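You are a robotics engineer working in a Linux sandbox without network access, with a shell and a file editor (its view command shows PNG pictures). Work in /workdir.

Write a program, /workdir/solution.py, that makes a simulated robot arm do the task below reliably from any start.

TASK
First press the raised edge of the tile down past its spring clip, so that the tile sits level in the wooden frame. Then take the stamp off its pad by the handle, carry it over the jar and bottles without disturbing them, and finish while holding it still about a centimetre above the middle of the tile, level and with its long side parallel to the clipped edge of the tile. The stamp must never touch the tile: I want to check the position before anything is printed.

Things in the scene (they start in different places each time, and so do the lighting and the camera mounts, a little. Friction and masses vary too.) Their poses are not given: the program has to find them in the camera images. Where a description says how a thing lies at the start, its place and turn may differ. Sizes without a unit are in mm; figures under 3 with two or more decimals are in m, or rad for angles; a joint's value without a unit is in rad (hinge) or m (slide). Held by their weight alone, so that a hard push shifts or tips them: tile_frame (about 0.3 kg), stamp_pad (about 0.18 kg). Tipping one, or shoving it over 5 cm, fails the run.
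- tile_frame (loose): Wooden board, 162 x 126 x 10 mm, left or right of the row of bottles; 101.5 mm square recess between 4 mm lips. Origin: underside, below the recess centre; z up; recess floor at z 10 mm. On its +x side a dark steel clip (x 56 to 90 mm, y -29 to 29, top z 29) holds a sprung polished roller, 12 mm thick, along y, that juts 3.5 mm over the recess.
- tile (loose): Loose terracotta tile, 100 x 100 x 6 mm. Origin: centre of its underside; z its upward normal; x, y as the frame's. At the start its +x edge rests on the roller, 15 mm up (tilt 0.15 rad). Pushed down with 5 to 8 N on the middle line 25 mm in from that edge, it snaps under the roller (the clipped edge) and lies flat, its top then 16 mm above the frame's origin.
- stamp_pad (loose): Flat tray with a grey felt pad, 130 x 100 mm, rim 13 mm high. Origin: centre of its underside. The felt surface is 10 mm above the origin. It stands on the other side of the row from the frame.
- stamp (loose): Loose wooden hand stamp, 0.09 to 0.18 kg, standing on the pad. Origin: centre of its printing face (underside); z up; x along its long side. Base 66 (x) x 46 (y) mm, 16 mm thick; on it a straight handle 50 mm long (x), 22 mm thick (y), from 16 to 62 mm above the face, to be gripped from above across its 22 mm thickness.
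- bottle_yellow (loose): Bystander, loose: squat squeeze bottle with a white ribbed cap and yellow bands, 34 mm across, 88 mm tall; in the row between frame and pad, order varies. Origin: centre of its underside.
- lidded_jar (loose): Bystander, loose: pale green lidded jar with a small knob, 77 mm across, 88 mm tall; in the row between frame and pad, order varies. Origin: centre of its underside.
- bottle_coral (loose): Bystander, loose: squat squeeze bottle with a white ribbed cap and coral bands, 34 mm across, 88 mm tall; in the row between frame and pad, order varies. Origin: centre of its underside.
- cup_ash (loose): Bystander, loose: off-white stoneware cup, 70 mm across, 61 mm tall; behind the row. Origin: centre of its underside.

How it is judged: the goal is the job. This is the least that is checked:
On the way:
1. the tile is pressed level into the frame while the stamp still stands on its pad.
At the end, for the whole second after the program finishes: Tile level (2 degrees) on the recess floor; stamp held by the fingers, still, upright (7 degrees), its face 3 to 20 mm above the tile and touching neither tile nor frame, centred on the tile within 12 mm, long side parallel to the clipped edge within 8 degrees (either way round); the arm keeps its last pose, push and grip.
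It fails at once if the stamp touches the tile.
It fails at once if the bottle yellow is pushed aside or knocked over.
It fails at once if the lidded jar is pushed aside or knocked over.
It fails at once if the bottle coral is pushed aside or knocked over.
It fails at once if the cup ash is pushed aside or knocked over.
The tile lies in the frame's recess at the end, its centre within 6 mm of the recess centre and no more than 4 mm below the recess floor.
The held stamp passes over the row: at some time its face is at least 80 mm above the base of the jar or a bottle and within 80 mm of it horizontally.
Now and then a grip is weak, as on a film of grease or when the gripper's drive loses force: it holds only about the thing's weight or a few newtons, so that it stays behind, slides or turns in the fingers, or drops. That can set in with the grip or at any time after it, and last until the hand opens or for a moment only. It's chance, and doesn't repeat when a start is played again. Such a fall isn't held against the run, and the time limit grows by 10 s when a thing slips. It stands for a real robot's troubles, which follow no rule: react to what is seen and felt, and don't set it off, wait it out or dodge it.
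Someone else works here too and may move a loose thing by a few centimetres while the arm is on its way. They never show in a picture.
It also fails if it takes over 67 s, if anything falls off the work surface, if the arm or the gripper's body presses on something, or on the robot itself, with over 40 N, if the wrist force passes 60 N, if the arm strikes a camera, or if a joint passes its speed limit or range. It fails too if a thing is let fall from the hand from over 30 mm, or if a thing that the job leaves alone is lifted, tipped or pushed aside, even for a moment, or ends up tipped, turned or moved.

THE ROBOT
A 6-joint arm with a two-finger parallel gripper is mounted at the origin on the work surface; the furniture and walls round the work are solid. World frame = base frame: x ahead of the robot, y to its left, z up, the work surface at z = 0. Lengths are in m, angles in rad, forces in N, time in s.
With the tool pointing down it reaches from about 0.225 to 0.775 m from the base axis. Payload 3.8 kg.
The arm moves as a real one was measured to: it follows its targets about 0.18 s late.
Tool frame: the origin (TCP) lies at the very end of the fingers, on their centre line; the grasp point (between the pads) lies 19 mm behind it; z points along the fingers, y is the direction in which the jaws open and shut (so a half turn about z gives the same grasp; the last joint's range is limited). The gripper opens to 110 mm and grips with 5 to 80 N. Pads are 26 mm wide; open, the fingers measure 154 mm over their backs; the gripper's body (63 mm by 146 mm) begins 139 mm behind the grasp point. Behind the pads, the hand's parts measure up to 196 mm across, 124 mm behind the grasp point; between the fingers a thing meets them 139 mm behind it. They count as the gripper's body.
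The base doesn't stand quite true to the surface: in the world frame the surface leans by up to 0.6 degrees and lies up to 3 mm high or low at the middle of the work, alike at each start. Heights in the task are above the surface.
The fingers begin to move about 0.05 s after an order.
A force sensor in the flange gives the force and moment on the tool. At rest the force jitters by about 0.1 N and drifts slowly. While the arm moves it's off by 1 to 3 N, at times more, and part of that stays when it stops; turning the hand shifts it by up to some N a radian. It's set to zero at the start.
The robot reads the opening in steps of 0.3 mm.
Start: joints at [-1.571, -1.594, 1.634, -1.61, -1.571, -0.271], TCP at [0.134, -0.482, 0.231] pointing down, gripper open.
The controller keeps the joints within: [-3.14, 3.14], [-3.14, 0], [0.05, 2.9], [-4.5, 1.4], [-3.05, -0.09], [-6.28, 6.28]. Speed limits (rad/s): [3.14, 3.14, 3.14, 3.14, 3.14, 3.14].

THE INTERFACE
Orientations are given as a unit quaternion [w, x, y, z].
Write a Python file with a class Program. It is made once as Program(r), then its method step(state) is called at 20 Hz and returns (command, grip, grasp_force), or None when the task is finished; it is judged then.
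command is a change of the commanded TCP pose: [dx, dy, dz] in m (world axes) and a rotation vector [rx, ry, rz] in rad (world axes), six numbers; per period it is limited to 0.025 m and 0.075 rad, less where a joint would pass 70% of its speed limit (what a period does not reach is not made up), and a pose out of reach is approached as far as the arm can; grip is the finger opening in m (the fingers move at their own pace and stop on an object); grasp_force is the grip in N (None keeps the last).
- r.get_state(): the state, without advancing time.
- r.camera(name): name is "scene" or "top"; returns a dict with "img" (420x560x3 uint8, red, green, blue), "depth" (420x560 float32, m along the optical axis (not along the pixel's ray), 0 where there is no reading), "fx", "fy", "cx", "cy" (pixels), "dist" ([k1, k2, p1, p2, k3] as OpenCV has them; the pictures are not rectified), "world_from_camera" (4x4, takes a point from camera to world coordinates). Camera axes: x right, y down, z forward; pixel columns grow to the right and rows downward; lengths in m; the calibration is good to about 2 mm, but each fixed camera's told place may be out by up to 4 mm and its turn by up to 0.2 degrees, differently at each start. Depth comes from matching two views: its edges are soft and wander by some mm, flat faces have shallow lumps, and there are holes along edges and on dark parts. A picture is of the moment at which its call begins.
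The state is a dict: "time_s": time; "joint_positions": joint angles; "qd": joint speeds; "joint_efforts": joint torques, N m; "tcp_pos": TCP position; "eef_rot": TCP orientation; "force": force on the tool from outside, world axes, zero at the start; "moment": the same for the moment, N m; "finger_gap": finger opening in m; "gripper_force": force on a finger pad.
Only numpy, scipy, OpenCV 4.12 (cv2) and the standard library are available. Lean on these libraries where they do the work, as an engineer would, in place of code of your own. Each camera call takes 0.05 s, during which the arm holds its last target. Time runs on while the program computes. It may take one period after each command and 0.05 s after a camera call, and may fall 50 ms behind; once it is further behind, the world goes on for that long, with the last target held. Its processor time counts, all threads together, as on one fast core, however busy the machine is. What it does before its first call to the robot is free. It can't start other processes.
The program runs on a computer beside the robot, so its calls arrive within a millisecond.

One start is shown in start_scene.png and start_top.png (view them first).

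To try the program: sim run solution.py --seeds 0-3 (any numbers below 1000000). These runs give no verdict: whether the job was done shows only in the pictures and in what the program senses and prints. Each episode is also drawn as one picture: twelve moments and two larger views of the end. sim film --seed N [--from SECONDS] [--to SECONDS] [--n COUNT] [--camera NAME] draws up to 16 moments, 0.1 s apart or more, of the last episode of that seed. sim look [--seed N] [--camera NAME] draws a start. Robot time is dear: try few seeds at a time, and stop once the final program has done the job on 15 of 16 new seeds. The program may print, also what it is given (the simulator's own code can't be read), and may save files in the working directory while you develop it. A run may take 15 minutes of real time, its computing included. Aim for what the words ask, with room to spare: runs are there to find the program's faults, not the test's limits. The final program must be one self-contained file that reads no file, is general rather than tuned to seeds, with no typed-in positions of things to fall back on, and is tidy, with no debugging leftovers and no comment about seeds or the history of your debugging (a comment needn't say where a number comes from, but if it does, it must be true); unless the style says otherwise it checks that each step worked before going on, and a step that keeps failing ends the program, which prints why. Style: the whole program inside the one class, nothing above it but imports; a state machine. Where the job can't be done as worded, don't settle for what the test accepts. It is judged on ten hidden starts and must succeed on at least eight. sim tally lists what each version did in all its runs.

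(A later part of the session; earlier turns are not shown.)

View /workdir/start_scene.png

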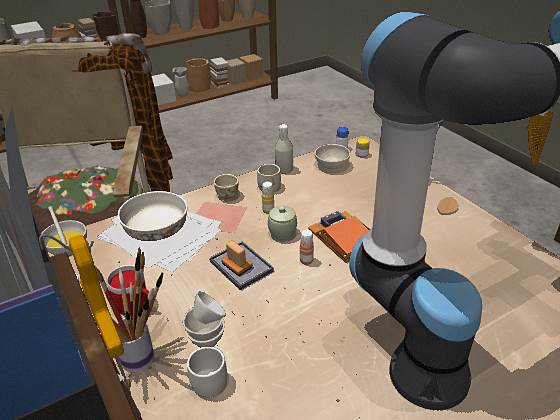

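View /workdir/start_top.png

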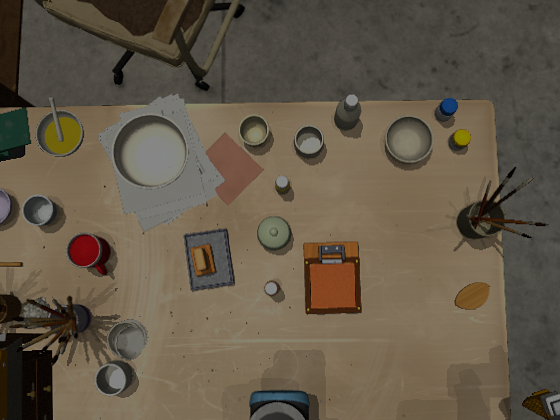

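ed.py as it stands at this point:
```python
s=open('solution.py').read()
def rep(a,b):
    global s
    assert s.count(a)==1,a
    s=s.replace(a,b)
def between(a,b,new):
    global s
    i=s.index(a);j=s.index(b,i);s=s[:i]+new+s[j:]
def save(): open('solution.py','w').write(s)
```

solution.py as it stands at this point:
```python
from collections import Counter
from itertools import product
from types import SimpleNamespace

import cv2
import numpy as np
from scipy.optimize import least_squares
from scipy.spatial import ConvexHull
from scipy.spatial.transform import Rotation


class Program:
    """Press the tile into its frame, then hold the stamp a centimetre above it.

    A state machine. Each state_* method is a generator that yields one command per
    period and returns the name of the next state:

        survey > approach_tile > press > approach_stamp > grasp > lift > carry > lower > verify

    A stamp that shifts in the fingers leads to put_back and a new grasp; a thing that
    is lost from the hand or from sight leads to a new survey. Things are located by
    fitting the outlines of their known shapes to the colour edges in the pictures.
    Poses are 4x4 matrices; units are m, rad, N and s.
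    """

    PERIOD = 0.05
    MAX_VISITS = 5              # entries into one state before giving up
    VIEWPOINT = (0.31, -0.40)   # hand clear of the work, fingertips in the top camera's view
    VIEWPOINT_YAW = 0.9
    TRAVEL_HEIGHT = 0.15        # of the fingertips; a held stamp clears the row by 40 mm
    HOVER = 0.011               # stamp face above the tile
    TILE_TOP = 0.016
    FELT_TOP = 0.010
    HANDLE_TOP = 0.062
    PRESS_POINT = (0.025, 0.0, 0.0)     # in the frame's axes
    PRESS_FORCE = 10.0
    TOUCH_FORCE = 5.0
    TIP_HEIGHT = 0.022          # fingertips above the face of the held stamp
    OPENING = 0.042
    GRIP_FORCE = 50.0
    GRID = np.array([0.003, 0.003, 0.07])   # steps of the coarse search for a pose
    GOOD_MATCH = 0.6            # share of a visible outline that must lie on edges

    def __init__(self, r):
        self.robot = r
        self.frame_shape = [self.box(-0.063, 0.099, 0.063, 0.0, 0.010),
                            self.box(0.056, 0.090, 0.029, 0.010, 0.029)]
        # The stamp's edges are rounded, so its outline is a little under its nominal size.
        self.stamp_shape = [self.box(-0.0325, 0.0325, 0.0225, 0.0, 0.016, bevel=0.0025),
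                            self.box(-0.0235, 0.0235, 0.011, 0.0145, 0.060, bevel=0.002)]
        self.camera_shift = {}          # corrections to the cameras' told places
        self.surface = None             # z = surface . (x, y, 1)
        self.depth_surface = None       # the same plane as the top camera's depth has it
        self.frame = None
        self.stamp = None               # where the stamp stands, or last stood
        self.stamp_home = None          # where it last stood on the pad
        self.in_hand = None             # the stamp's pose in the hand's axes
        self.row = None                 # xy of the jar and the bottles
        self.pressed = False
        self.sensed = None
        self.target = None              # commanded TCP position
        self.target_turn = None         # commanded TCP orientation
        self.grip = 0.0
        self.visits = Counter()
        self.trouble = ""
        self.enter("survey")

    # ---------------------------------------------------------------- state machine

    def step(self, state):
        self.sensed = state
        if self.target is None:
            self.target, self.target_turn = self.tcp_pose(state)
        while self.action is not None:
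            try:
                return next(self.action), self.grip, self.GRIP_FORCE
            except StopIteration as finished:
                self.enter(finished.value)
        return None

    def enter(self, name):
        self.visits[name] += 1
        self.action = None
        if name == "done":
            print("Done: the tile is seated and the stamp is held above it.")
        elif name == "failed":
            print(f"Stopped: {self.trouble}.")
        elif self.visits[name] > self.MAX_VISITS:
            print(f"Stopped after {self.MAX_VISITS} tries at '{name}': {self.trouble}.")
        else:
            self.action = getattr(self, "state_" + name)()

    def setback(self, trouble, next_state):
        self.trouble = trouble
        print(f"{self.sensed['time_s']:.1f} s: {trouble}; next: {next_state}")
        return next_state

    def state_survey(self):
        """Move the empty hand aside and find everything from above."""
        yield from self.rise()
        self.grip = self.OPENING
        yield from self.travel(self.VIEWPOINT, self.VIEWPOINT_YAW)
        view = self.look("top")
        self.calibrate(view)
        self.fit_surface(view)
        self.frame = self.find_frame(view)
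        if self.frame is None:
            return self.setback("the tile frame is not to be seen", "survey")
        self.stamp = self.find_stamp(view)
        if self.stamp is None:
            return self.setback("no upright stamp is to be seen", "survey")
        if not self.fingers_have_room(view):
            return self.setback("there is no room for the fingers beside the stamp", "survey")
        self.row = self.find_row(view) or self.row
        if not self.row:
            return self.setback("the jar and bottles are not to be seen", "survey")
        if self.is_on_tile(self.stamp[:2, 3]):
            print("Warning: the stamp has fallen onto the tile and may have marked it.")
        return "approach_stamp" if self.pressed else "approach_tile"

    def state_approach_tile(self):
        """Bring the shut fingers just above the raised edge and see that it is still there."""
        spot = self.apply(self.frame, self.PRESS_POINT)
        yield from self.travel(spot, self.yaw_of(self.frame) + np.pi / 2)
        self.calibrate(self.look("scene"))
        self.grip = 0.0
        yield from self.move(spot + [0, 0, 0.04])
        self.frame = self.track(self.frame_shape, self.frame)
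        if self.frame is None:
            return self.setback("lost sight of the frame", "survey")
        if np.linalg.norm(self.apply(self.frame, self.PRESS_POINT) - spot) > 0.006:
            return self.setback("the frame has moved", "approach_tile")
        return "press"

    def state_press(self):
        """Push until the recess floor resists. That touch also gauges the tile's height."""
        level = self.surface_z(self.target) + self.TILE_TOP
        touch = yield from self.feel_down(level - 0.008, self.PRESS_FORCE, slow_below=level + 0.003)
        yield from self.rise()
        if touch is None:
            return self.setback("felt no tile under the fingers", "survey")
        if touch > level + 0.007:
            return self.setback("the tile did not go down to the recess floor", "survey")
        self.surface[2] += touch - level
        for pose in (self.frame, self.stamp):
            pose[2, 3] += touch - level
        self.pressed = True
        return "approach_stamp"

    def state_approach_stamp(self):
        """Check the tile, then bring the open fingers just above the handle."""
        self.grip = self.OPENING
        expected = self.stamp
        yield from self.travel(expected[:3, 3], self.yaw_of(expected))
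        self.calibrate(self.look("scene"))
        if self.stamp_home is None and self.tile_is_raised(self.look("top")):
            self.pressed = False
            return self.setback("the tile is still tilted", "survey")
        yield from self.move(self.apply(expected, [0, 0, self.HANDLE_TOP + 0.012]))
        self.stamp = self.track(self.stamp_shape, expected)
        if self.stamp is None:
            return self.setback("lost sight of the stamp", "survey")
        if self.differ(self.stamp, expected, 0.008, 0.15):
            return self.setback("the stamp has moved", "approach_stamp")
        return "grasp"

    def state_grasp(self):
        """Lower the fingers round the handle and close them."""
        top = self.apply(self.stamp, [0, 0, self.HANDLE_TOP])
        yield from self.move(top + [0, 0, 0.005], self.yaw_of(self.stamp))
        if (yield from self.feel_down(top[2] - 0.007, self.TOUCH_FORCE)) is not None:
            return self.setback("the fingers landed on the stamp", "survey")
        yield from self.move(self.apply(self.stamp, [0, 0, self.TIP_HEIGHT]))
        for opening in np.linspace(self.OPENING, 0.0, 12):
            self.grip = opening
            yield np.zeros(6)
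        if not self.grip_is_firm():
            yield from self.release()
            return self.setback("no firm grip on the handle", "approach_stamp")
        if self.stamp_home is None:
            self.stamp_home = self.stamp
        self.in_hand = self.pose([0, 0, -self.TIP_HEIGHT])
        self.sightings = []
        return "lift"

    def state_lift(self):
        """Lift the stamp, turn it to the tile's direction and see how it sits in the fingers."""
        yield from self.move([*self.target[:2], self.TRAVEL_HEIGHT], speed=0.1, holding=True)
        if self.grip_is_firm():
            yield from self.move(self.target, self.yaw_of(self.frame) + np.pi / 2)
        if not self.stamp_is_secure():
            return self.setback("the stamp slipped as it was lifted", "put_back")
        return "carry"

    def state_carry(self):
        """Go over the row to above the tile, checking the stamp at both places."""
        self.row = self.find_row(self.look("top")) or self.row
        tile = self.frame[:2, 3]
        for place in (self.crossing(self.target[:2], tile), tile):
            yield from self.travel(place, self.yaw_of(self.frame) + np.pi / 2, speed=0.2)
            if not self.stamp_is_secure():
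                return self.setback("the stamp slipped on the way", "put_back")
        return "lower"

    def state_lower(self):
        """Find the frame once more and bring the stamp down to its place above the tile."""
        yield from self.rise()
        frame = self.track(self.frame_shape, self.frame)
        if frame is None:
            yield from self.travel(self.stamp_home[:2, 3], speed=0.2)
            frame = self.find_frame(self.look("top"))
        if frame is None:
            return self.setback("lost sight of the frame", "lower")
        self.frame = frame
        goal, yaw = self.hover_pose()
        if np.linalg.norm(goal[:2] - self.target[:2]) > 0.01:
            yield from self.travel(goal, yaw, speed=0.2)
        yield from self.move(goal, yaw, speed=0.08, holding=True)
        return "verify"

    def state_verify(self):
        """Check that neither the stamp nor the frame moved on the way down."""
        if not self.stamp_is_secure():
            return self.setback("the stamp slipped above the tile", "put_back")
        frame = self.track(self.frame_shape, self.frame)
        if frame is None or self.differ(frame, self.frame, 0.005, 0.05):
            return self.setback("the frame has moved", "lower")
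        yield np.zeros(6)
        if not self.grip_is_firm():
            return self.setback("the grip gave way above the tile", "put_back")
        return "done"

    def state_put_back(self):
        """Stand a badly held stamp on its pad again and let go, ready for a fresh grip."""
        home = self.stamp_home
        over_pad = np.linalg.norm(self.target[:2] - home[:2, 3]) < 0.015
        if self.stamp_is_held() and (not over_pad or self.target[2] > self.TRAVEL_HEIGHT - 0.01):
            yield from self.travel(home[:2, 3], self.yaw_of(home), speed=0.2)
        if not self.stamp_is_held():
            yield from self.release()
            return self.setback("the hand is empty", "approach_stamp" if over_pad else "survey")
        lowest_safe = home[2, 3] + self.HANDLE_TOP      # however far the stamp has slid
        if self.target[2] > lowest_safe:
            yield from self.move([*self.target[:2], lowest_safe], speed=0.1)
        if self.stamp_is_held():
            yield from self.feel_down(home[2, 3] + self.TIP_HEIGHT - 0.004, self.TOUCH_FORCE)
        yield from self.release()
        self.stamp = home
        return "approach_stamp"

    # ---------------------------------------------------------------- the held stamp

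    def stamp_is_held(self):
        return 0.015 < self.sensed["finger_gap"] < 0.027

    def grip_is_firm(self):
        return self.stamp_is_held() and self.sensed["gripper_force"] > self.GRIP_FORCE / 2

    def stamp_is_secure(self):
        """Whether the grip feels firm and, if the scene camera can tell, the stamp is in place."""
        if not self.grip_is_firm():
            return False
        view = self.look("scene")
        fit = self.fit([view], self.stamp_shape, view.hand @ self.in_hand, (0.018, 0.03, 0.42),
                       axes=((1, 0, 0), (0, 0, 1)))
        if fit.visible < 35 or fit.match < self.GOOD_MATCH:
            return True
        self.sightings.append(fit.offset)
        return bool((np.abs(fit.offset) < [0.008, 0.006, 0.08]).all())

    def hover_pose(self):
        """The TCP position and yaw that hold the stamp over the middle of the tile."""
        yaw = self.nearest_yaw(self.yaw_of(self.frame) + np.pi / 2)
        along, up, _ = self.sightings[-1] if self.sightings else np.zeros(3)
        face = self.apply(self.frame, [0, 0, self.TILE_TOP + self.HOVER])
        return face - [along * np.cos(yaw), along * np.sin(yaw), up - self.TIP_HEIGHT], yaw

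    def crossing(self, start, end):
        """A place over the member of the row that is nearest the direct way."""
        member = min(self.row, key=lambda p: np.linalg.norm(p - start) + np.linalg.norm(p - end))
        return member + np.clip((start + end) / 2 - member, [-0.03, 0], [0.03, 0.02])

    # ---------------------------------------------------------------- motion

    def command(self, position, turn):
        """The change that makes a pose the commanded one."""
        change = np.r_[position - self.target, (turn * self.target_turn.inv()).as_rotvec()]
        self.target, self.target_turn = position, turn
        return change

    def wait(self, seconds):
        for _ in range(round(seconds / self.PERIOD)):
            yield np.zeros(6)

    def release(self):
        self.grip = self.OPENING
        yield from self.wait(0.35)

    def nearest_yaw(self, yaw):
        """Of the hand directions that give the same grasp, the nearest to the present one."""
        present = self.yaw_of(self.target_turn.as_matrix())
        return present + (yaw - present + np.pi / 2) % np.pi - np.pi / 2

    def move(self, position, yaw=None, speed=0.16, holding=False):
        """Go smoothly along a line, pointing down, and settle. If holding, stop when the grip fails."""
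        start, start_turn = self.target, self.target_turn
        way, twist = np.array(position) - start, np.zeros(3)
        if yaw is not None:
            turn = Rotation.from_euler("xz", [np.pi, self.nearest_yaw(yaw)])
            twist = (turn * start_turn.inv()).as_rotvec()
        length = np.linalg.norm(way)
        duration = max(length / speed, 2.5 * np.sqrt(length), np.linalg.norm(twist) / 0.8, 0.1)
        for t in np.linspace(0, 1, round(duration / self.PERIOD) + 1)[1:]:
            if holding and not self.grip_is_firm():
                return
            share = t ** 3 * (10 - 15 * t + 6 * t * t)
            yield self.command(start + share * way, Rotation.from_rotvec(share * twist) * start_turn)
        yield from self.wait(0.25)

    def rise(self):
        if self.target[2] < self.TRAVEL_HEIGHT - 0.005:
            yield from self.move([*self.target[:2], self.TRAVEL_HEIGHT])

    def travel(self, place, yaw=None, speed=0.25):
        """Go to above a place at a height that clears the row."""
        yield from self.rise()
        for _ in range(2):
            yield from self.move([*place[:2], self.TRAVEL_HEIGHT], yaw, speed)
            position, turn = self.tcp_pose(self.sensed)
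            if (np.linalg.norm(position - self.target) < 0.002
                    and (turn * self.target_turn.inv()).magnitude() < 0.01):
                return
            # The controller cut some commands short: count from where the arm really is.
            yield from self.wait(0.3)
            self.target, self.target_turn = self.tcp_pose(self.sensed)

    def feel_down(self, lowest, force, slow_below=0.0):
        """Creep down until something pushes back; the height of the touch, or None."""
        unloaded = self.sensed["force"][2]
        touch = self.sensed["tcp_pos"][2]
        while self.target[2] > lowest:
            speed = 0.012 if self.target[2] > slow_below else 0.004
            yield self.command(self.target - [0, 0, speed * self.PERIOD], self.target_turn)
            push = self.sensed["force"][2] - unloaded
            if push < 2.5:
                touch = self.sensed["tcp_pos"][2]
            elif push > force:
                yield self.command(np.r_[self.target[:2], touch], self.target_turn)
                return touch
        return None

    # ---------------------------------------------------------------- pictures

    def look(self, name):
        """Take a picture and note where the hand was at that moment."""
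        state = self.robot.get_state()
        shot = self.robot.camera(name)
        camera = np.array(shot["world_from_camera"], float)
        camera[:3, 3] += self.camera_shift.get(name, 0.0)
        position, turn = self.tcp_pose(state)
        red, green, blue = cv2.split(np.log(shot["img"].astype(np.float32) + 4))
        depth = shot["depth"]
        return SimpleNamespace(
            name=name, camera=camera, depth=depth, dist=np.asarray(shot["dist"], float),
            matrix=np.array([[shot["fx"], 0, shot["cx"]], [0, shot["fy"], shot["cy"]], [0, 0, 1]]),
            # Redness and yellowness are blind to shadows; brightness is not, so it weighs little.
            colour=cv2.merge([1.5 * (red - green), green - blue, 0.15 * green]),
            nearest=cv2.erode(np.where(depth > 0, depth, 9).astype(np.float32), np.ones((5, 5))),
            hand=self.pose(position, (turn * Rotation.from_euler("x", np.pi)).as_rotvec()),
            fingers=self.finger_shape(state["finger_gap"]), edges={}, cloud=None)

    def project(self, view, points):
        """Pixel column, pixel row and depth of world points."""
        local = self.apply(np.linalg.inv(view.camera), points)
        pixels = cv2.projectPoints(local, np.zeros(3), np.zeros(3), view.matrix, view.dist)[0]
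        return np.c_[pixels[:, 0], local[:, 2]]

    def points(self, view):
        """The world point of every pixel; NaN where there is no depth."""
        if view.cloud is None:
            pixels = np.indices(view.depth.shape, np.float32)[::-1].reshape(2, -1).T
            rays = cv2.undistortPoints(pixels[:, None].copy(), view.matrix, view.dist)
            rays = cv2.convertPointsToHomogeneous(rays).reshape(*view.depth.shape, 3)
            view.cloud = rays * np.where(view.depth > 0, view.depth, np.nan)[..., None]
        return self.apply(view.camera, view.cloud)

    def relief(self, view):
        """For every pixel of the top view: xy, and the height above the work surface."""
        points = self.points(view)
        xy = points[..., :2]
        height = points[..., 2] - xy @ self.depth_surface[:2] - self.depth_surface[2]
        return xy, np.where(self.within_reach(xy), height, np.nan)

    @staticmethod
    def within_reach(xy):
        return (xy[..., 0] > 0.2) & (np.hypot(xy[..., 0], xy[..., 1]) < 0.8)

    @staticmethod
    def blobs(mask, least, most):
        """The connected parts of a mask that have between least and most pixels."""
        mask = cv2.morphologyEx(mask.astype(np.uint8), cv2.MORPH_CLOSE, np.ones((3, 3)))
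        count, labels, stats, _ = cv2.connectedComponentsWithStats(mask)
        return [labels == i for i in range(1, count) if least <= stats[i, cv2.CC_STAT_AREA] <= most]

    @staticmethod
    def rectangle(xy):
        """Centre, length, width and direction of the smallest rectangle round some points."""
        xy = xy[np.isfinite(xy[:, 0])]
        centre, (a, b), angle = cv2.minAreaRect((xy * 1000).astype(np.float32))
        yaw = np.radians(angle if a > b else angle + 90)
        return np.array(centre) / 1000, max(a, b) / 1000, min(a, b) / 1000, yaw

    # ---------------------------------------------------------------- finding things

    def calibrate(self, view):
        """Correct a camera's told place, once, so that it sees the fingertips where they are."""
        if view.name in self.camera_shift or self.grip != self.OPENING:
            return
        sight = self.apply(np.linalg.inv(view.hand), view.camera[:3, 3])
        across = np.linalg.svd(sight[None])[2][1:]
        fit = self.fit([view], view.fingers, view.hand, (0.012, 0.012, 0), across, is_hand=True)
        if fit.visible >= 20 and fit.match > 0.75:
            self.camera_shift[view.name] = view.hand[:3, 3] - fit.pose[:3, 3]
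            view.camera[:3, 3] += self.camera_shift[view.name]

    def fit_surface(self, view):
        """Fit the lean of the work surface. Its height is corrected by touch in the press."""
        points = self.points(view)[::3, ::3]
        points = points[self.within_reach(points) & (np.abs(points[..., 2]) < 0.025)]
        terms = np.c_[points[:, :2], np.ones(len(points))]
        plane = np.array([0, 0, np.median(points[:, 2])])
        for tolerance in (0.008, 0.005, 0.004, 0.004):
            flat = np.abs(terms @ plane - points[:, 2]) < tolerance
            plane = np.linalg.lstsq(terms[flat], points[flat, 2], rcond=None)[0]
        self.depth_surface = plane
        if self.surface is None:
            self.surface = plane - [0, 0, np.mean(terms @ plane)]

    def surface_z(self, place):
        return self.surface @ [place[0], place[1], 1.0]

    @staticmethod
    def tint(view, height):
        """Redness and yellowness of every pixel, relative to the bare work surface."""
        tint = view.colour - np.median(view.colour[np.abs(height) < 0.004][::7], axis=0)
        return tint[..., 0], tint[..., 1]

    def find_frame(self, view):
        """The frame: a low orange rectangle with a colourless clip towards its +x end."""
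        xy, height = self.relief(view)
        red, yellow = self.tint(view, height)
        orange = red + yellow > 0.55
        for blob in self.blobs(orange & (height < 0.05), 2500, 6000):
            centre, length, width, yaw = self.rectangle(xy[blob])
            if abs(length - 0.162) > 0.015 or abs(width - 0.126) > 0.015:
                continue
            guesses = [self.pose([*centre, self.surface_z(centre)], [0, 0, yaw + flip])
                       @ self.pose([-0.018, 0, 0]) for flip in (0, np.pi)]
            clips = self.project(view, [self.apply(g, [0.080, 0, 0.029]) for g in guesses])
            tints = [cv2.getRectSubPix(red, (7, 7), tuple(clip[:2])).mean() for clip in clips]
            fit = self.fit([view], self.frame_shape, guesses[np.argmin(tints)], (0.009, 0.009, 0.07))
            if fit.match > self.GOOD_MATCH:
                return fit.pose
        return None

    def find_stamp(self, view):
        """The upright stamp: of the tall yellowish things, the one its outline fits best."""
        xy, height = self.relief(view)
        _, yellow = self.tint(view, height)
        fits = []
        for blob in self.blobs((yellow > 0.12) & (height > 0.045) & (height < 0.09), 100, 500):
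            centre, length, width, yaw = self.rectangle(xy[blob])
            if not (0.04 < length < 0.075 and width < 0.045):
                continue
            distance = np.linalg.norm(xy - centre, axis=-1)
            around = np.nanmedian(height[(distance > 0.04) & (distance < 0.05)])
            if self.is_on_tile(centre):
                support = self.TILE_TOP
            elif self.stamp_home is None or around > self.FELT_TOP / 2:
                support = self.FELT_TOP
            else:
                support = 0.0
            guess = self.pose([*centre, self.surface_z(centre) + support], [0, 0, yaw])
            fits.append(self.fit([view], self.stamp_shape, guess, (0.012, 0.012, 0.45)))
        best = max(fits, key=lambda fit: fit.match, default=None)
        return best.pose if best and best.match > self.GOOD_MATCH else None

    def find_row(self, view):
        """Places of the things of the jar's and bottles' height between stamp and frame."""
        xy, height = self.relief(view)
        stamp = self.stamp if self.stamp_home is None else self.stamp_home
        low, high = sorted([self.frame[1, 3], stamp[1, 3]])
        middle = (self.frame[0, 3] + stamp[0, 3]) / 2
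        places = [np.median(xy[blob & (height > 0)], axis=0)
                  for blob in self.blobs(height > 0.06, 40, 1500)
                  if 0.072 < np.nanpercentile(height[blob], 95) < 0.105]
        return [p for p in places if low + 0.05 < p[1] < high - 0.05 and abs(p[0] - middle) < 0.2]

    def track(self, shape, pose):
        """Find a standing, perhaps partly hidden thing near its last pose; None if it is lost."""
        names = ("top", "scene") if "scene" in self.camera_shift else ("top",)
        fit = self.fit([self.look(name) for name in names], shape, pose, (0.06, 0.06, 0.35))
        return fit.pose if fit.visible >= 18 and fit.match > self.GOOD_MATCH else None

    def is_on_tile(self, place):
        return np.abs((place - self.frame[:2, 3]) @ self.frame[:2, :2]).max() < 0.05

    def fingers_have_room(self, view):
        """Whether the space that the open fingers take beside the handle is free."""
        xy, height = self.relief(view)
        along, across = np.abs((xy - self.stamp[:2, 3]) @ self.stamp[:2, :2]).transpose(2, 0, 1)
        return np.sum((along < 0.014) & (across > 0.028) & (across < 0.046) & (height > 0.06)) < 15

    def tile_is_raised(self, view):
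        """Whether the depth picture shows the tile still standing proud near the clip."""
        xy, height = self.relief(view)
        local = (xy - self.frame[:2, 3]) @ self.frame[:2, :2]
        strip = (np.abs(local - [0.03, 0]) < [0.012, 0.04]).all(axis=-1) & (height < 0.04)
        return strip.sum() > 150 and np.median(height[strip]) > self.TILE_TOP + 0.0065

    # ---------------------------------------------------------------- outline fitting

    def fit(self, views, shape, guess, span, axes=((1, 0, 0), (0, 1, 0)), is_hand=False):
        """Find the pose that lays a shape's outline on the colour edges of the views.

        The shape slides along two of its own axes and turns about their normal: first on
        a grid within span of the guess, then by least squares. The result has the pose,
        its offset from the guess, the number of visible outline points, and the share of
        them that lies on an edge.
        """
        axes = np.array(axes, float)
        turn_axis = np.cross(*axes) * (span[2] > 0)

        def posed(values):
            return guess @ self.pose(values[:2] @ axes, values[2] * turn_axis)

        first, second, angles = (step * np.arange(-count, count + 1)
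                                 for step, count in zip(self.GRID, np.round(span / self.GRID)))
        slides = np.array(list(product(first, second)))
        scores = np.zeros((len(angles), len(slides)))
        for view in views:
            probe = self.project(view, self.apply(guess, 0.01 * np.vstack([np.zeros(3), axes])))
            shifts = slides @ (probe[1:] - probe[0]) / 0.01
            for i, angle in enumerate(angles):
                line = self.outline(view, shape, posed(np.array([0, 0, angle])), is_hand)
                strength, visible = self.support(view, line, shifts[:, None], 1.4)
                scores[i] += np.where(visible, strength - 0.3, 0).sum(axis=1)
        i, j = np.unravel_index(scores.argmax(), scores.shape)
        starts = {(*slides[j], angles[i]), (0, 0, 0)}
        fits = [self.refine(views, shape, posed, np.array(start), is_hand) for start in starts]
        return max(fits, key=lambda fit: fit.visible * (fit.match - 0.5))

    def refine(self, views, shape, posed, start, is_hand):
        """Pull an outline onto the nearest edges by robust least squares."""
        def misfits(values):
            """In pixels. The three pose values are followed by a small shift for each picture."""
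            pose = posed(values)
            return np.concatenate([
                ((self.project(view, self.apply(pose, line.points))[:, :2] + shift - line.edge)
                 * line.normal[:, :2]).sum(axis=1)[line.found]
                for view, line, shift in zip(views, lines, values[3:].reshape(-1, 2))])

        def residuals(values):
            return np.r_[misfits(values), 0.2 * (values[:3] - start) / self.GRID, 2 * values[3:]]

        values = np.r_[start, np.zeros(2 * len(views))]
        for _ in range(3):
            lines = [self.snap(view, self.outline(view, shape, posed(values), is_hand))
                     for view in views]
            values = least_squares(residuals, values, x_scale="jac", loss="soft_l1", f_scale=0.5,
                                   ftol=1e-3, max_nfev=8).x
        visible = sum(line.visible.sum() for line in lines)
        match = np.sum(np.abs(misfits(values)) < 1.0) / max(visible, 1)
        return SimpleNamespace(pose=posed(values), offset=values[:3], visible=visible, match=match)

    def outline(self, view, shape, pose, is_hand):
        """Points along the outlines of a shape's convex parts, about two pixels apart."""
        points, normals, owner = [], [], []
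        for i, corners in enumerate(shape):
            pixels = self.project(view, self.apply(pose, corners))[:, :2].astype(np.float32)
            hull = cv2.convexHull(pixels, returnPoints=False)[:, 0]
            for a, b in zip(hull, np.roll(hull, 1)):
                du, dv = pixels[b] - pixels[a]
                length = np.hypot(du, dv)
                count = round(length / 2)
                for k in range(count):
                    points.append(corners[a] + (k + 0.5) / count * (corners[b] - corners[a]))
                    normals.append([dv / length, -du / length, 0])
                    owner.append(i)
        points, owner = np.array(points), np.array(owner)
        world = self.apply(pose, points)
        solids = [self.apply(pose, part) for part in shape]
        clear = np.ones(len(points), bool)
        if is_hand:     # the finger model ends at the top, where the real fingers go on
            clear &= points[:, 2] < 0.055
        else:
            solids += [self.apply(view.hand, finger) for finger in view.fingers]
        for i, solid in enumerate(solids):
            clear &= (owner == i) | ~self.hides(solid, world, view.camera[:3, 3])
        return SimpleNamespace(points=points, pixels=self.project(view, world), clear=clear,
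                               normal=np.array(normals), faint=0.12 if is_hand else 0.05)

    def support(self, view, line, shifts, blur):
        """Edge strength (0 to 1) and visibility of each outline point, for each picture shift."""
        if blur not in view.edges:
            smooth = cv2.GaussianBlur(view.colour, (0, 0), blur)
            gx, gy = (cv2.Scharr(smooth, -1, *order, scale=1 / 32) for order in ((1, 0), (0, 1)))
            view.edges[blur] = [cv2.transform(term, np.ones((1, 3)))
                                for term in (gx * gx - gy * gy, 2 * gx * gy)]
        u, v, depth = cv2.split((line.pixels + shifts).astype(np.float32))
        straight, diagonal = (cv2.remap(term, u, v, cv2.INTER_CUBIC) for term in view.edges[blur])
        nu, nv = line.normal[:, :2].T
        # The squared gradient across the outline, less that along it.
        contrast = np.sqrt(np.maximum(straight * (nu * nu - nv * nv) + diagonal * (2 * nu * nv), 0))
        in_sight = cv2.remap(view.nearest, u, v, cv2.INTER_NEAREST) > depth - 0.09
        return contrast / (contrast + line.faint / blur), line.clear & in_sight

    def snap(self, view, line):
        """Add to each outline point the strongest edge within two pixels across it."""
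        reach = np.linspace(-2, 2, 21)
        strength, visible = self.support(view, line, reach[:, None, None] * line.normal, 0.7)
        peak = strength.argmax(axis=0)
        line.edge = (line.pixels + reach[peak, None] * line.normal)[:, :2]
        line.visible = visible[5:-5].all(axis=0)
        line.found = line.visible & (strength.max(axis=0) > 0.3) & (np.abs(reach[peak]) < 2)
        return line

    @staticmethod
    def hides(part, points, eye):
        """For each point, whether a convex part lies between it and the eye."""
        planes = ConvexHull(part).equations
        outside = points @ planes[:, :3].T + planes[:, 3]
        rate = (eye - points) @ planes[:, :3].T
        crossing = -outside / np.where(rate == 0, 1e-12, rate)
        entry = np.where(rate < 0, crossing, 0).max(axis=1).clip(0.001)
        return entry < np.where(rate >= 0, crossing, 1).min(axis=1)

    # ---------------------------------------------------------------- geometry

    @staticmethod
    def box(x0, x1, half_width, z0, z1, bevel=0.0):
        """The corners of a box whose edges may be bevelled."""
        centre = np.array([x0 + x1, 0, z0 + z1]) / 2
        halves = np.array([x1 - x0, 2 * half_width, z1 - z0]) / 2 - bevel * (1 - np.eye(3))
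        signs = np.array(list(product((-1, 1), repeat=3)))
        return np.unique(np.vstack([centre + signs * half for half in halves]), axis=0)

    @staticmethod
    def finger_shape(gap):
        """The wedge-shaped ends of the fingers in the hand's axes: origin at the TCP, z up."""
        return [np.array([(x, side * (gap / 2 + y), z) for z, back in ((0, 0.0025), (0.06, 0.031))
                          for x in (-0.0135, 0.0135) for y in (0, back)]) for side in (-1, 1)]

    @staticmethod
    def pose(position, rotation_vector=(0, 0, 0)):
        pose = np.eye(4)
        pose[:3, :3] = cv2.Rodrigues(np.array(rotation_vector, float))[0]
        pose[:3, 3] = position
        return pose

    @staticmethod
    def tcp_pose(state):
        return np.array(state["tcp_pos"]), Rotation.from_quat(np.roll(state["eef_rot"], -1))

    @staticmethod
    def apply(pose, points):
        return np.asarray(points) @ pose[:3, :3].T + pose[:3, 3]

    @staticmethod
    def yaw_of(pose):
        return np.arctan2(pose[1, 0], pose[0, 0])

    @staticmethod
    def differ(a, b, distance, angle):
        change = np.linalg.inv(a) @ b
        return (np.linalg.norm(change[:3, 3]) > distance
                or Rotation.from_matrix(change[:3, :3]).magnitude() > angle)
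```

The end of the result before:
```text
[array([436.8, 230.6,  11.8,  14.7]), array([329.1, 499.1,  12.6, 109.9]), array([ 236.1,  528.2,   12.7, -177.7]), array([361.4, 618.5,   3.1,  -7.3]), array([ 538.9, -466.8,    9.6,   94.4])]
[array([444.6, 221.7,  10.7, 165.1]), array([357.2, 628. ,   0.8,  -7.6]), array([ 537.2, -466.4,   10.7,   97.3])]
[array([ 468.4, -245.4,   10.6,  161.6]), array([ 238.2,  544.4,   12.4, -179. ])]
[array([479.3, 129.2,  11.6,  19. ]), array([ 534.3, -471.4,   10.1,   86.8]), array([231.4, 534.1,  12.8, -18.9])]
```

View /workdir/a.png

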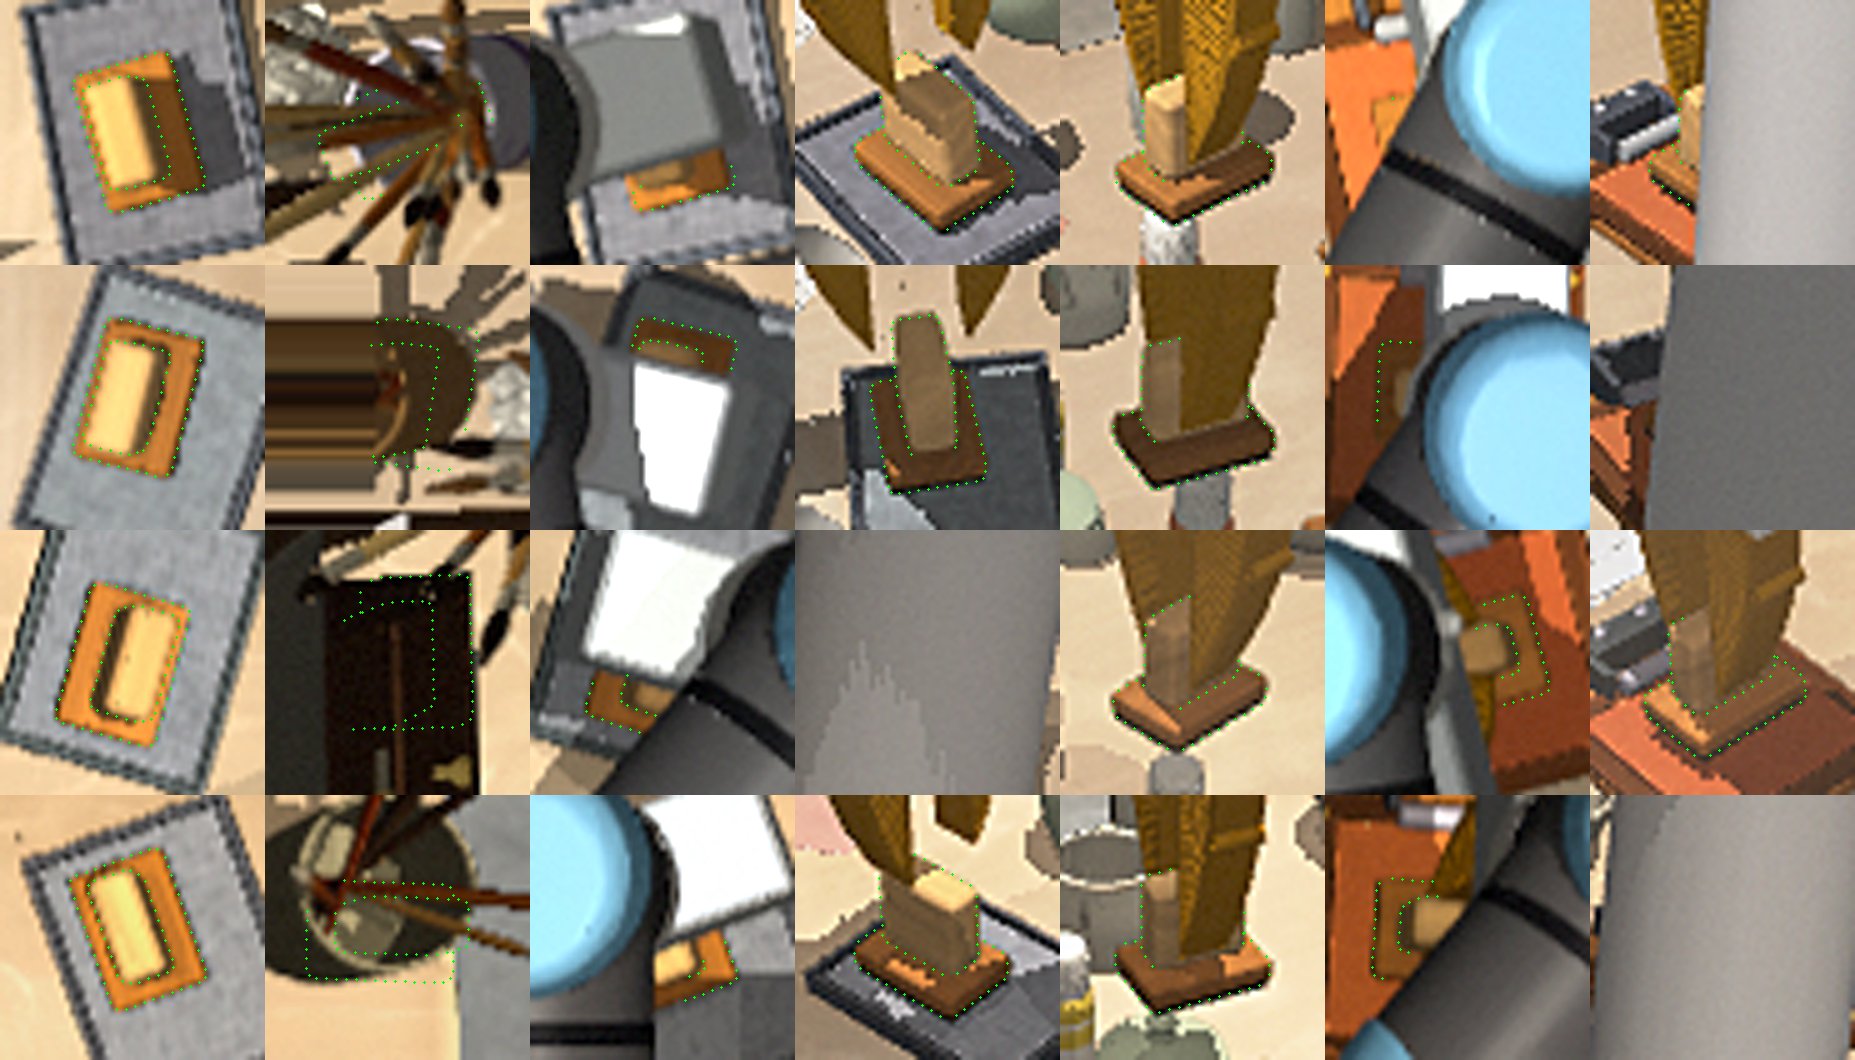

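```bash
cd /workdir; python3 - <<'E'
from ed import *
rep('''        self.stamp = self.track(self.stamp_shape, expected)
        if self.stamp is None:
''','''        self.stamp = self.track(self.stamp_shape, expected)
        if self.stamp is None:      # the arm may be hiding it: step outwards and look again
            yield from self.travel(self.target + [0, np.copysign(0.08, self.target[1]), 0])
            self.stamp = self.track(self.stamp_shape, expected)
        if self.stamp is None:
''')
rep('''        yield from self.move(top + [0, 0, 0.005]''','''        if np.linalg.norm(top[:2] - self.target[:2]) > 0.01:
            yield from self.travel(top)
        yield from self.move(top + [0, 0, 0.005]''')
rep("fit.visible >= 18","fit.visible >= 28")
rep("GOOD_MATCH = 0.6 ","GOOD_MATCH = 0.65")
between("        if fit.visible < 35","    def hover_pose",'''        if fit.visible < 35:
            return True
        along, up, tilt = fit.offset
        self.slide = np.array([along, 0, min(up, 0)])       # it cannot slide upwards
        return (fit.match > self.GOOD_MATCH and abs(along) < 0.007 and -0.004 < up < 0.008
                and abs(tilt) < 0.08)

''')
between("        along, up, _ = self.sight","    def crossing",'''        face = self.apply(self.frame, [0, 0, self.TILE_TOP + self.HOVER])
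        return self.apply(self.pose(face, [0, 0, yaw]), [0, 0, self.TIP_HEIGHT] - self.slide), yaw

''')
rep('''        self.in_hand = self.pose([0, 0, -self.TIP_HEIGHT])
        self.sightings = []
''','''        self.slide = np.zeros(3)
''')
rep("self.in_hand = None             # the stamp's pose in the hand's axes","self.slide = None               # the held stamp's offset from its place in the hand")
rep('''        fit = self.fit([view], self.stamp_shape, view.hand @ self.in_hand, (0.018, 0.03, 0.42),''','''        expected = view.hand @ self.pose([0, 0, -self.TIP_HEIGHT])
        fit = self.fit([view], self.stamp_shape, expected, (0.018, 0.03, 0.42),''')
rep('''        for blob in self.blobs((yellow > 0.12) & (height > 0.045) & (height < 0.09), 100, 500):''','''        for blob in self.blobs(wooden & (height > 0.04) & (height < 0.095), 100, 600):''')
rep("        fits = []\n","        wooden = (yellow > 0.12) & (view.image[..., 1] > 35)\n        fits = []\n")
rep("0.04 < length < 0.075 and width < 0.045","0.035 < length < 0.08 and width < 0.055")
rep("            if self.is_on_tile(centre):","            if not around < 0.03:\n                continue\n            if self.is_on_tile(centre):")
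rep("name=name, camera=camera, depth=depth, dist=",'name=name, image=shot["img"], depth=depth, camera=camera,\n            dist=')
rep("np.linalg.norm(twist) / 0.8","np.linalg.norm(twist) / 0.7")
save()
E
cat solution.py devtail.py > dev.py; sim run dev.py --seeds 8-15 > log1; grep -vE "cal |frame t|\] (approach_tile|press|lower|verify)|drawn|surface" log1
```

```text
seed 8: ran (24.52 s, 1.07 s of it while the program computed)
  peaks (forces smoothed over 0.04 s; joint_speed as a share of its limit): {'wrist_N': 12.67, 'joint_speed': 0.56}
  printed:
          stamp t [1.5 1.7 2.4] 82 0.82
    [8.2] approach_stamp [ 393.7 -301.3  149.3] 0.5 0
          stamp ts [-0.3  0.9 -0.1] 92 0.97
    [11.3] grasp [397.3 162.1  86.4] 41.9 0
    [14.3] lift [397.2 161.2  33.7] 19.8 50
          HELD s [ 0.1  1.2 -0.4] 50 0.94
    [17.7] carry [397.1 161.2 149.9] 19.8 50
          HELD s [ 0.3  0.6 -0.4] 47 1.0
          HELD s [-0.3  0.7 -0.8] 39 0.92
          HELD s [-0.  -0.1 -1.3] 48 0.83
    [23.2] done [ 369.  -301.1   49.7] 19.8 50
    Done: the tile is seated and the stamp is held above it.
    id 426202
seed 9: ran (24.57 s, 0.97 s of it while the program computed)
  peaks (forces smoothed over 0.04 s; joint_speed as a share of its limit): {'wrist_N': 12.65, 'joint_speed': 0.56}
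  printed:
          stamp t [ 2.7 -1.6 -7.8] 81 0.86
    [8.4] approach_stamp [ 423.8 -151.4  149.3] 0.5 0
          stamp ts [-0.1  1.7  0.1] 76 0.99
    [11.7] grasp [443.8  99.4  85.8] 41.9 0
    [14.7] lift [443.1  97.8  33.1] 19.8 50
          HELD s [ 0.8  1.7 -1.6] 58 0.9
    [18.4] carry [443.   97.8 149.9] 19.8 50
          HELD s [ 0.7  1.3 -1.7] 51 0.9
          HELD s [0. 0. 0.] 0 0.0
          HELD s [  8.6  19.1 -35.2] 10 0.8
    [23.3] done [ 398.3 -145.3   49.6] 19.8 50
    Done: the tile is seated and the stamp is held above it.
    id 423640
seed 10: ran (24.27 s, 1.07 s of it while the program computed)
  peaks (forces smoothed over 0.04 s; joint_speed as a share of its limit): {'wrist_N': 12.63, 'joint_speed': 0.56}
  printed:
          stamp t [ 1.5 -0.3  1. ] 81 0.81
    [8.7] approach_stamp [452.1 -89.2 149.3] 0.5 0
          stamp ts [-0.9  1.5  0.1] 70 0.84
    [11.7] grasp [448.3 102.8  86.5] 41.9 0
    [14.7] lift [448.8 101.1  33.9] 20.0 50
          HELD s [ 1.1  1.  -0.3] 46 0.98
    [18.1] carry [448.7 101.1 149.9] 20.0 50
          HELD s [ 0.9  1.2 -0.2] 42 0.93
          HELD s [ 0.3  0.4 -0.6] 30 1.0
          HELD s [ 1.9 -1.8  0.8] 29 0.9
    [23.0] done [426.  -91.8  49.7] 20.0 50
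    Done: the tile is seated and the stamp is held above it.
    id 439788
seed 11: ran (29.07 s, 1.12 s of it while the program computed)
  peaks (forces smoothed over 0.04 s; joint_speed as a share of its limit): {'wrist_N': 11.77, 'joint_speed': 0.63}
  printed:
          stamp t [-2.4 -0.4 -1.5] 84 0.8
    [9.6] approach_stamp [478.1 146.8 149.3] 0.5 0
          stamp ts [0. 0. 0.] 0 0.0
          stamp ts [ 0.1  0.3 -0. ] 85 0.82
    [14.8] grasp [ 529.8 -318.7  149.9] 41.9 0
    [19.1] lift [ 529.9 -239.1   32.5] 19.8 50
          HELD s [0. 0. 0.] 0 0.0
    [22.6] carry [ 529.8 -239.   149.9] 19.8 50
          HELD s [-0.9  2.3 -1.8] 44 0.89
          HELD s [ 0.2  2.3 -1.3] 49 0.92
          HELD s [-0.7 -0.4 -3. ] 50 0.78
    [27.8] done [454.8 136.4  49.9] 19.8 50
    Done: the tile is seated and the stamp is held above it.
    id 429233
seed 12: ran (24.45 s, 0.95 s of it while the program computed)
  peaks (forces smoothed over 0.04 s; joint_speed as a share of its limit): {'wrist_N': 12.51, 'joint_speed': 0.56}
  printed:
          stamp t [-0.3 -0.8 -2.2] 84 0.92
    [8.6] approach_stamp [ 451.6 -206.8  149.3] 0.5 0
          stamp ts [0.  1.8 1. ] 100 0.97
    [11.7] grasp [405.7 262.8  86.9] 41.9 0
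    [14.8] lift [405.1 261.1  34.2] 20.0 50
          HELD s [ 0.7  0.6 -1. ] 60 0.82
    [17.7] carry [405.  261.1 149.9] 20.0 50
          HELD s [ 0.3  0.7 -0.7] 50 0.86
          HELD s [0. 0. 0.] 0 0.0
          HELD s [0. 0. 0.] 0 0.0
    [23.1] done [ 427.3 -217.4   49.6] 20.0 50
    Done: the tile is seated and the stamp is held above it.
    id 432969
seed 13: ran (25.59 s, 0.99 s of it while the program computed)
  peaks (forces smoothed over 0.04 s; joint_speed as a share of its limit): {'wrist_N': 12.01, 'joint_speed': 0.61}
  printed:
          stamp t [-1.9 -2.5 -1.2] 84 0.81
    [8.7] approach_stamp [ 488.4 -157.8  149.3] 0.5 0
          stamp ts [-0.8 -2.1 -0.5] 83 0.98
    [12.2] grasp [386.2 208.1  85.8] 41.9 0
    [15.2] lift [386.4 205.8  33.2] 19.8 50
          HELD s [-1.9  1.2 -2.7] 59 0.9
    [19.1] carry [386.2 205.8 149.9] 19.8 50
          HELD s [-3.1  1.3 -3. ] 49 0.88
          HELD s [ -3.8  10.2 -20.1] 2 1.0
          HELD s [ -8.6 -33.9 -28.3] 10 0.5
    [24.3] done [ 462.6 -164.4   49.6] 19.8 50
    Done: the tile is seated and the stamp is held above it.
    id 451036
seed 14: ran (25.47 s, 1.12 s of it while the program computed)
  peaks (forces smoothed over 0.04 s; joint_speed as a share of its limit): {'wrist_N': 11.89, 'joint_speed': 0.56}
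  printed:
          stamp t [-3.1  3.8  7.8] 83 0.88
    [8.9] approach_stamp [ 571.1 -124.9  149.3] 0.5 0
          stamp ts [-0.8  4.2 -0.7] 75 0.99
    [12.3] grasp [401.6 122.7  85.9] 41.9 0
    [15.4] lift [402.8 118.6  33.3] 19.8 50
          HELD s [-0.5  1.4  0.4] 53 0.96
    [19.3] carry [402.7 118.6 149.9] 19.8 50
          HELD s [-0.5 -1.2 -0.5] 45 0.8
          HELD s [-0.4  2.3 -0.8] 41 0.98
          HELD s [-1.8 -0.9 -2.5] 38 0.89
    [24.2] done [ 545.1 -127.2   49.5] 19.8 50
    Done: the tile is seated and the stamp is held above it.
    id 427263
seed 15: ran (24.17 s, 1.07 s of it while the program computed)
  peaks (forces smoothed over 0.04 s; joint_speed as a share of its limit): {'wrist_N': 12.58, 'joint_speed': 0.66}
  printed:
          stamp t [-1.1 -2.4 -6.4] 82 0.82
    [8.1] approach_stamp [ 407.2 -311.5  149.3] 0.5 0
          stamp ts [ 0.3 -1.3 -1.5] 70 0.97
    [11.1] grasp [482.7 129.4  86.8] 41.9 0
    [14.2] lift [483.3 128.1  34.1] 20.0 50
          HELD s [ 0.8  2.5 -0.2] 59 0.78
    [17.4] carry [483.2 128.2 149.9] 20.0 50
          HELD s [ 0.1  0.7 -3.1] 55 0.78
          HELD s [ 0.5 -0.3 -0.1] 42 0.95
          HELD s [ 0.5 -2.8 -0.7] 40 0.95
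    [22.9] done [ 383.6 -303.7   49.9] 20.0 50
    Done: the tile is seated and the stamp is held above it.
    id 429630
8 run
```

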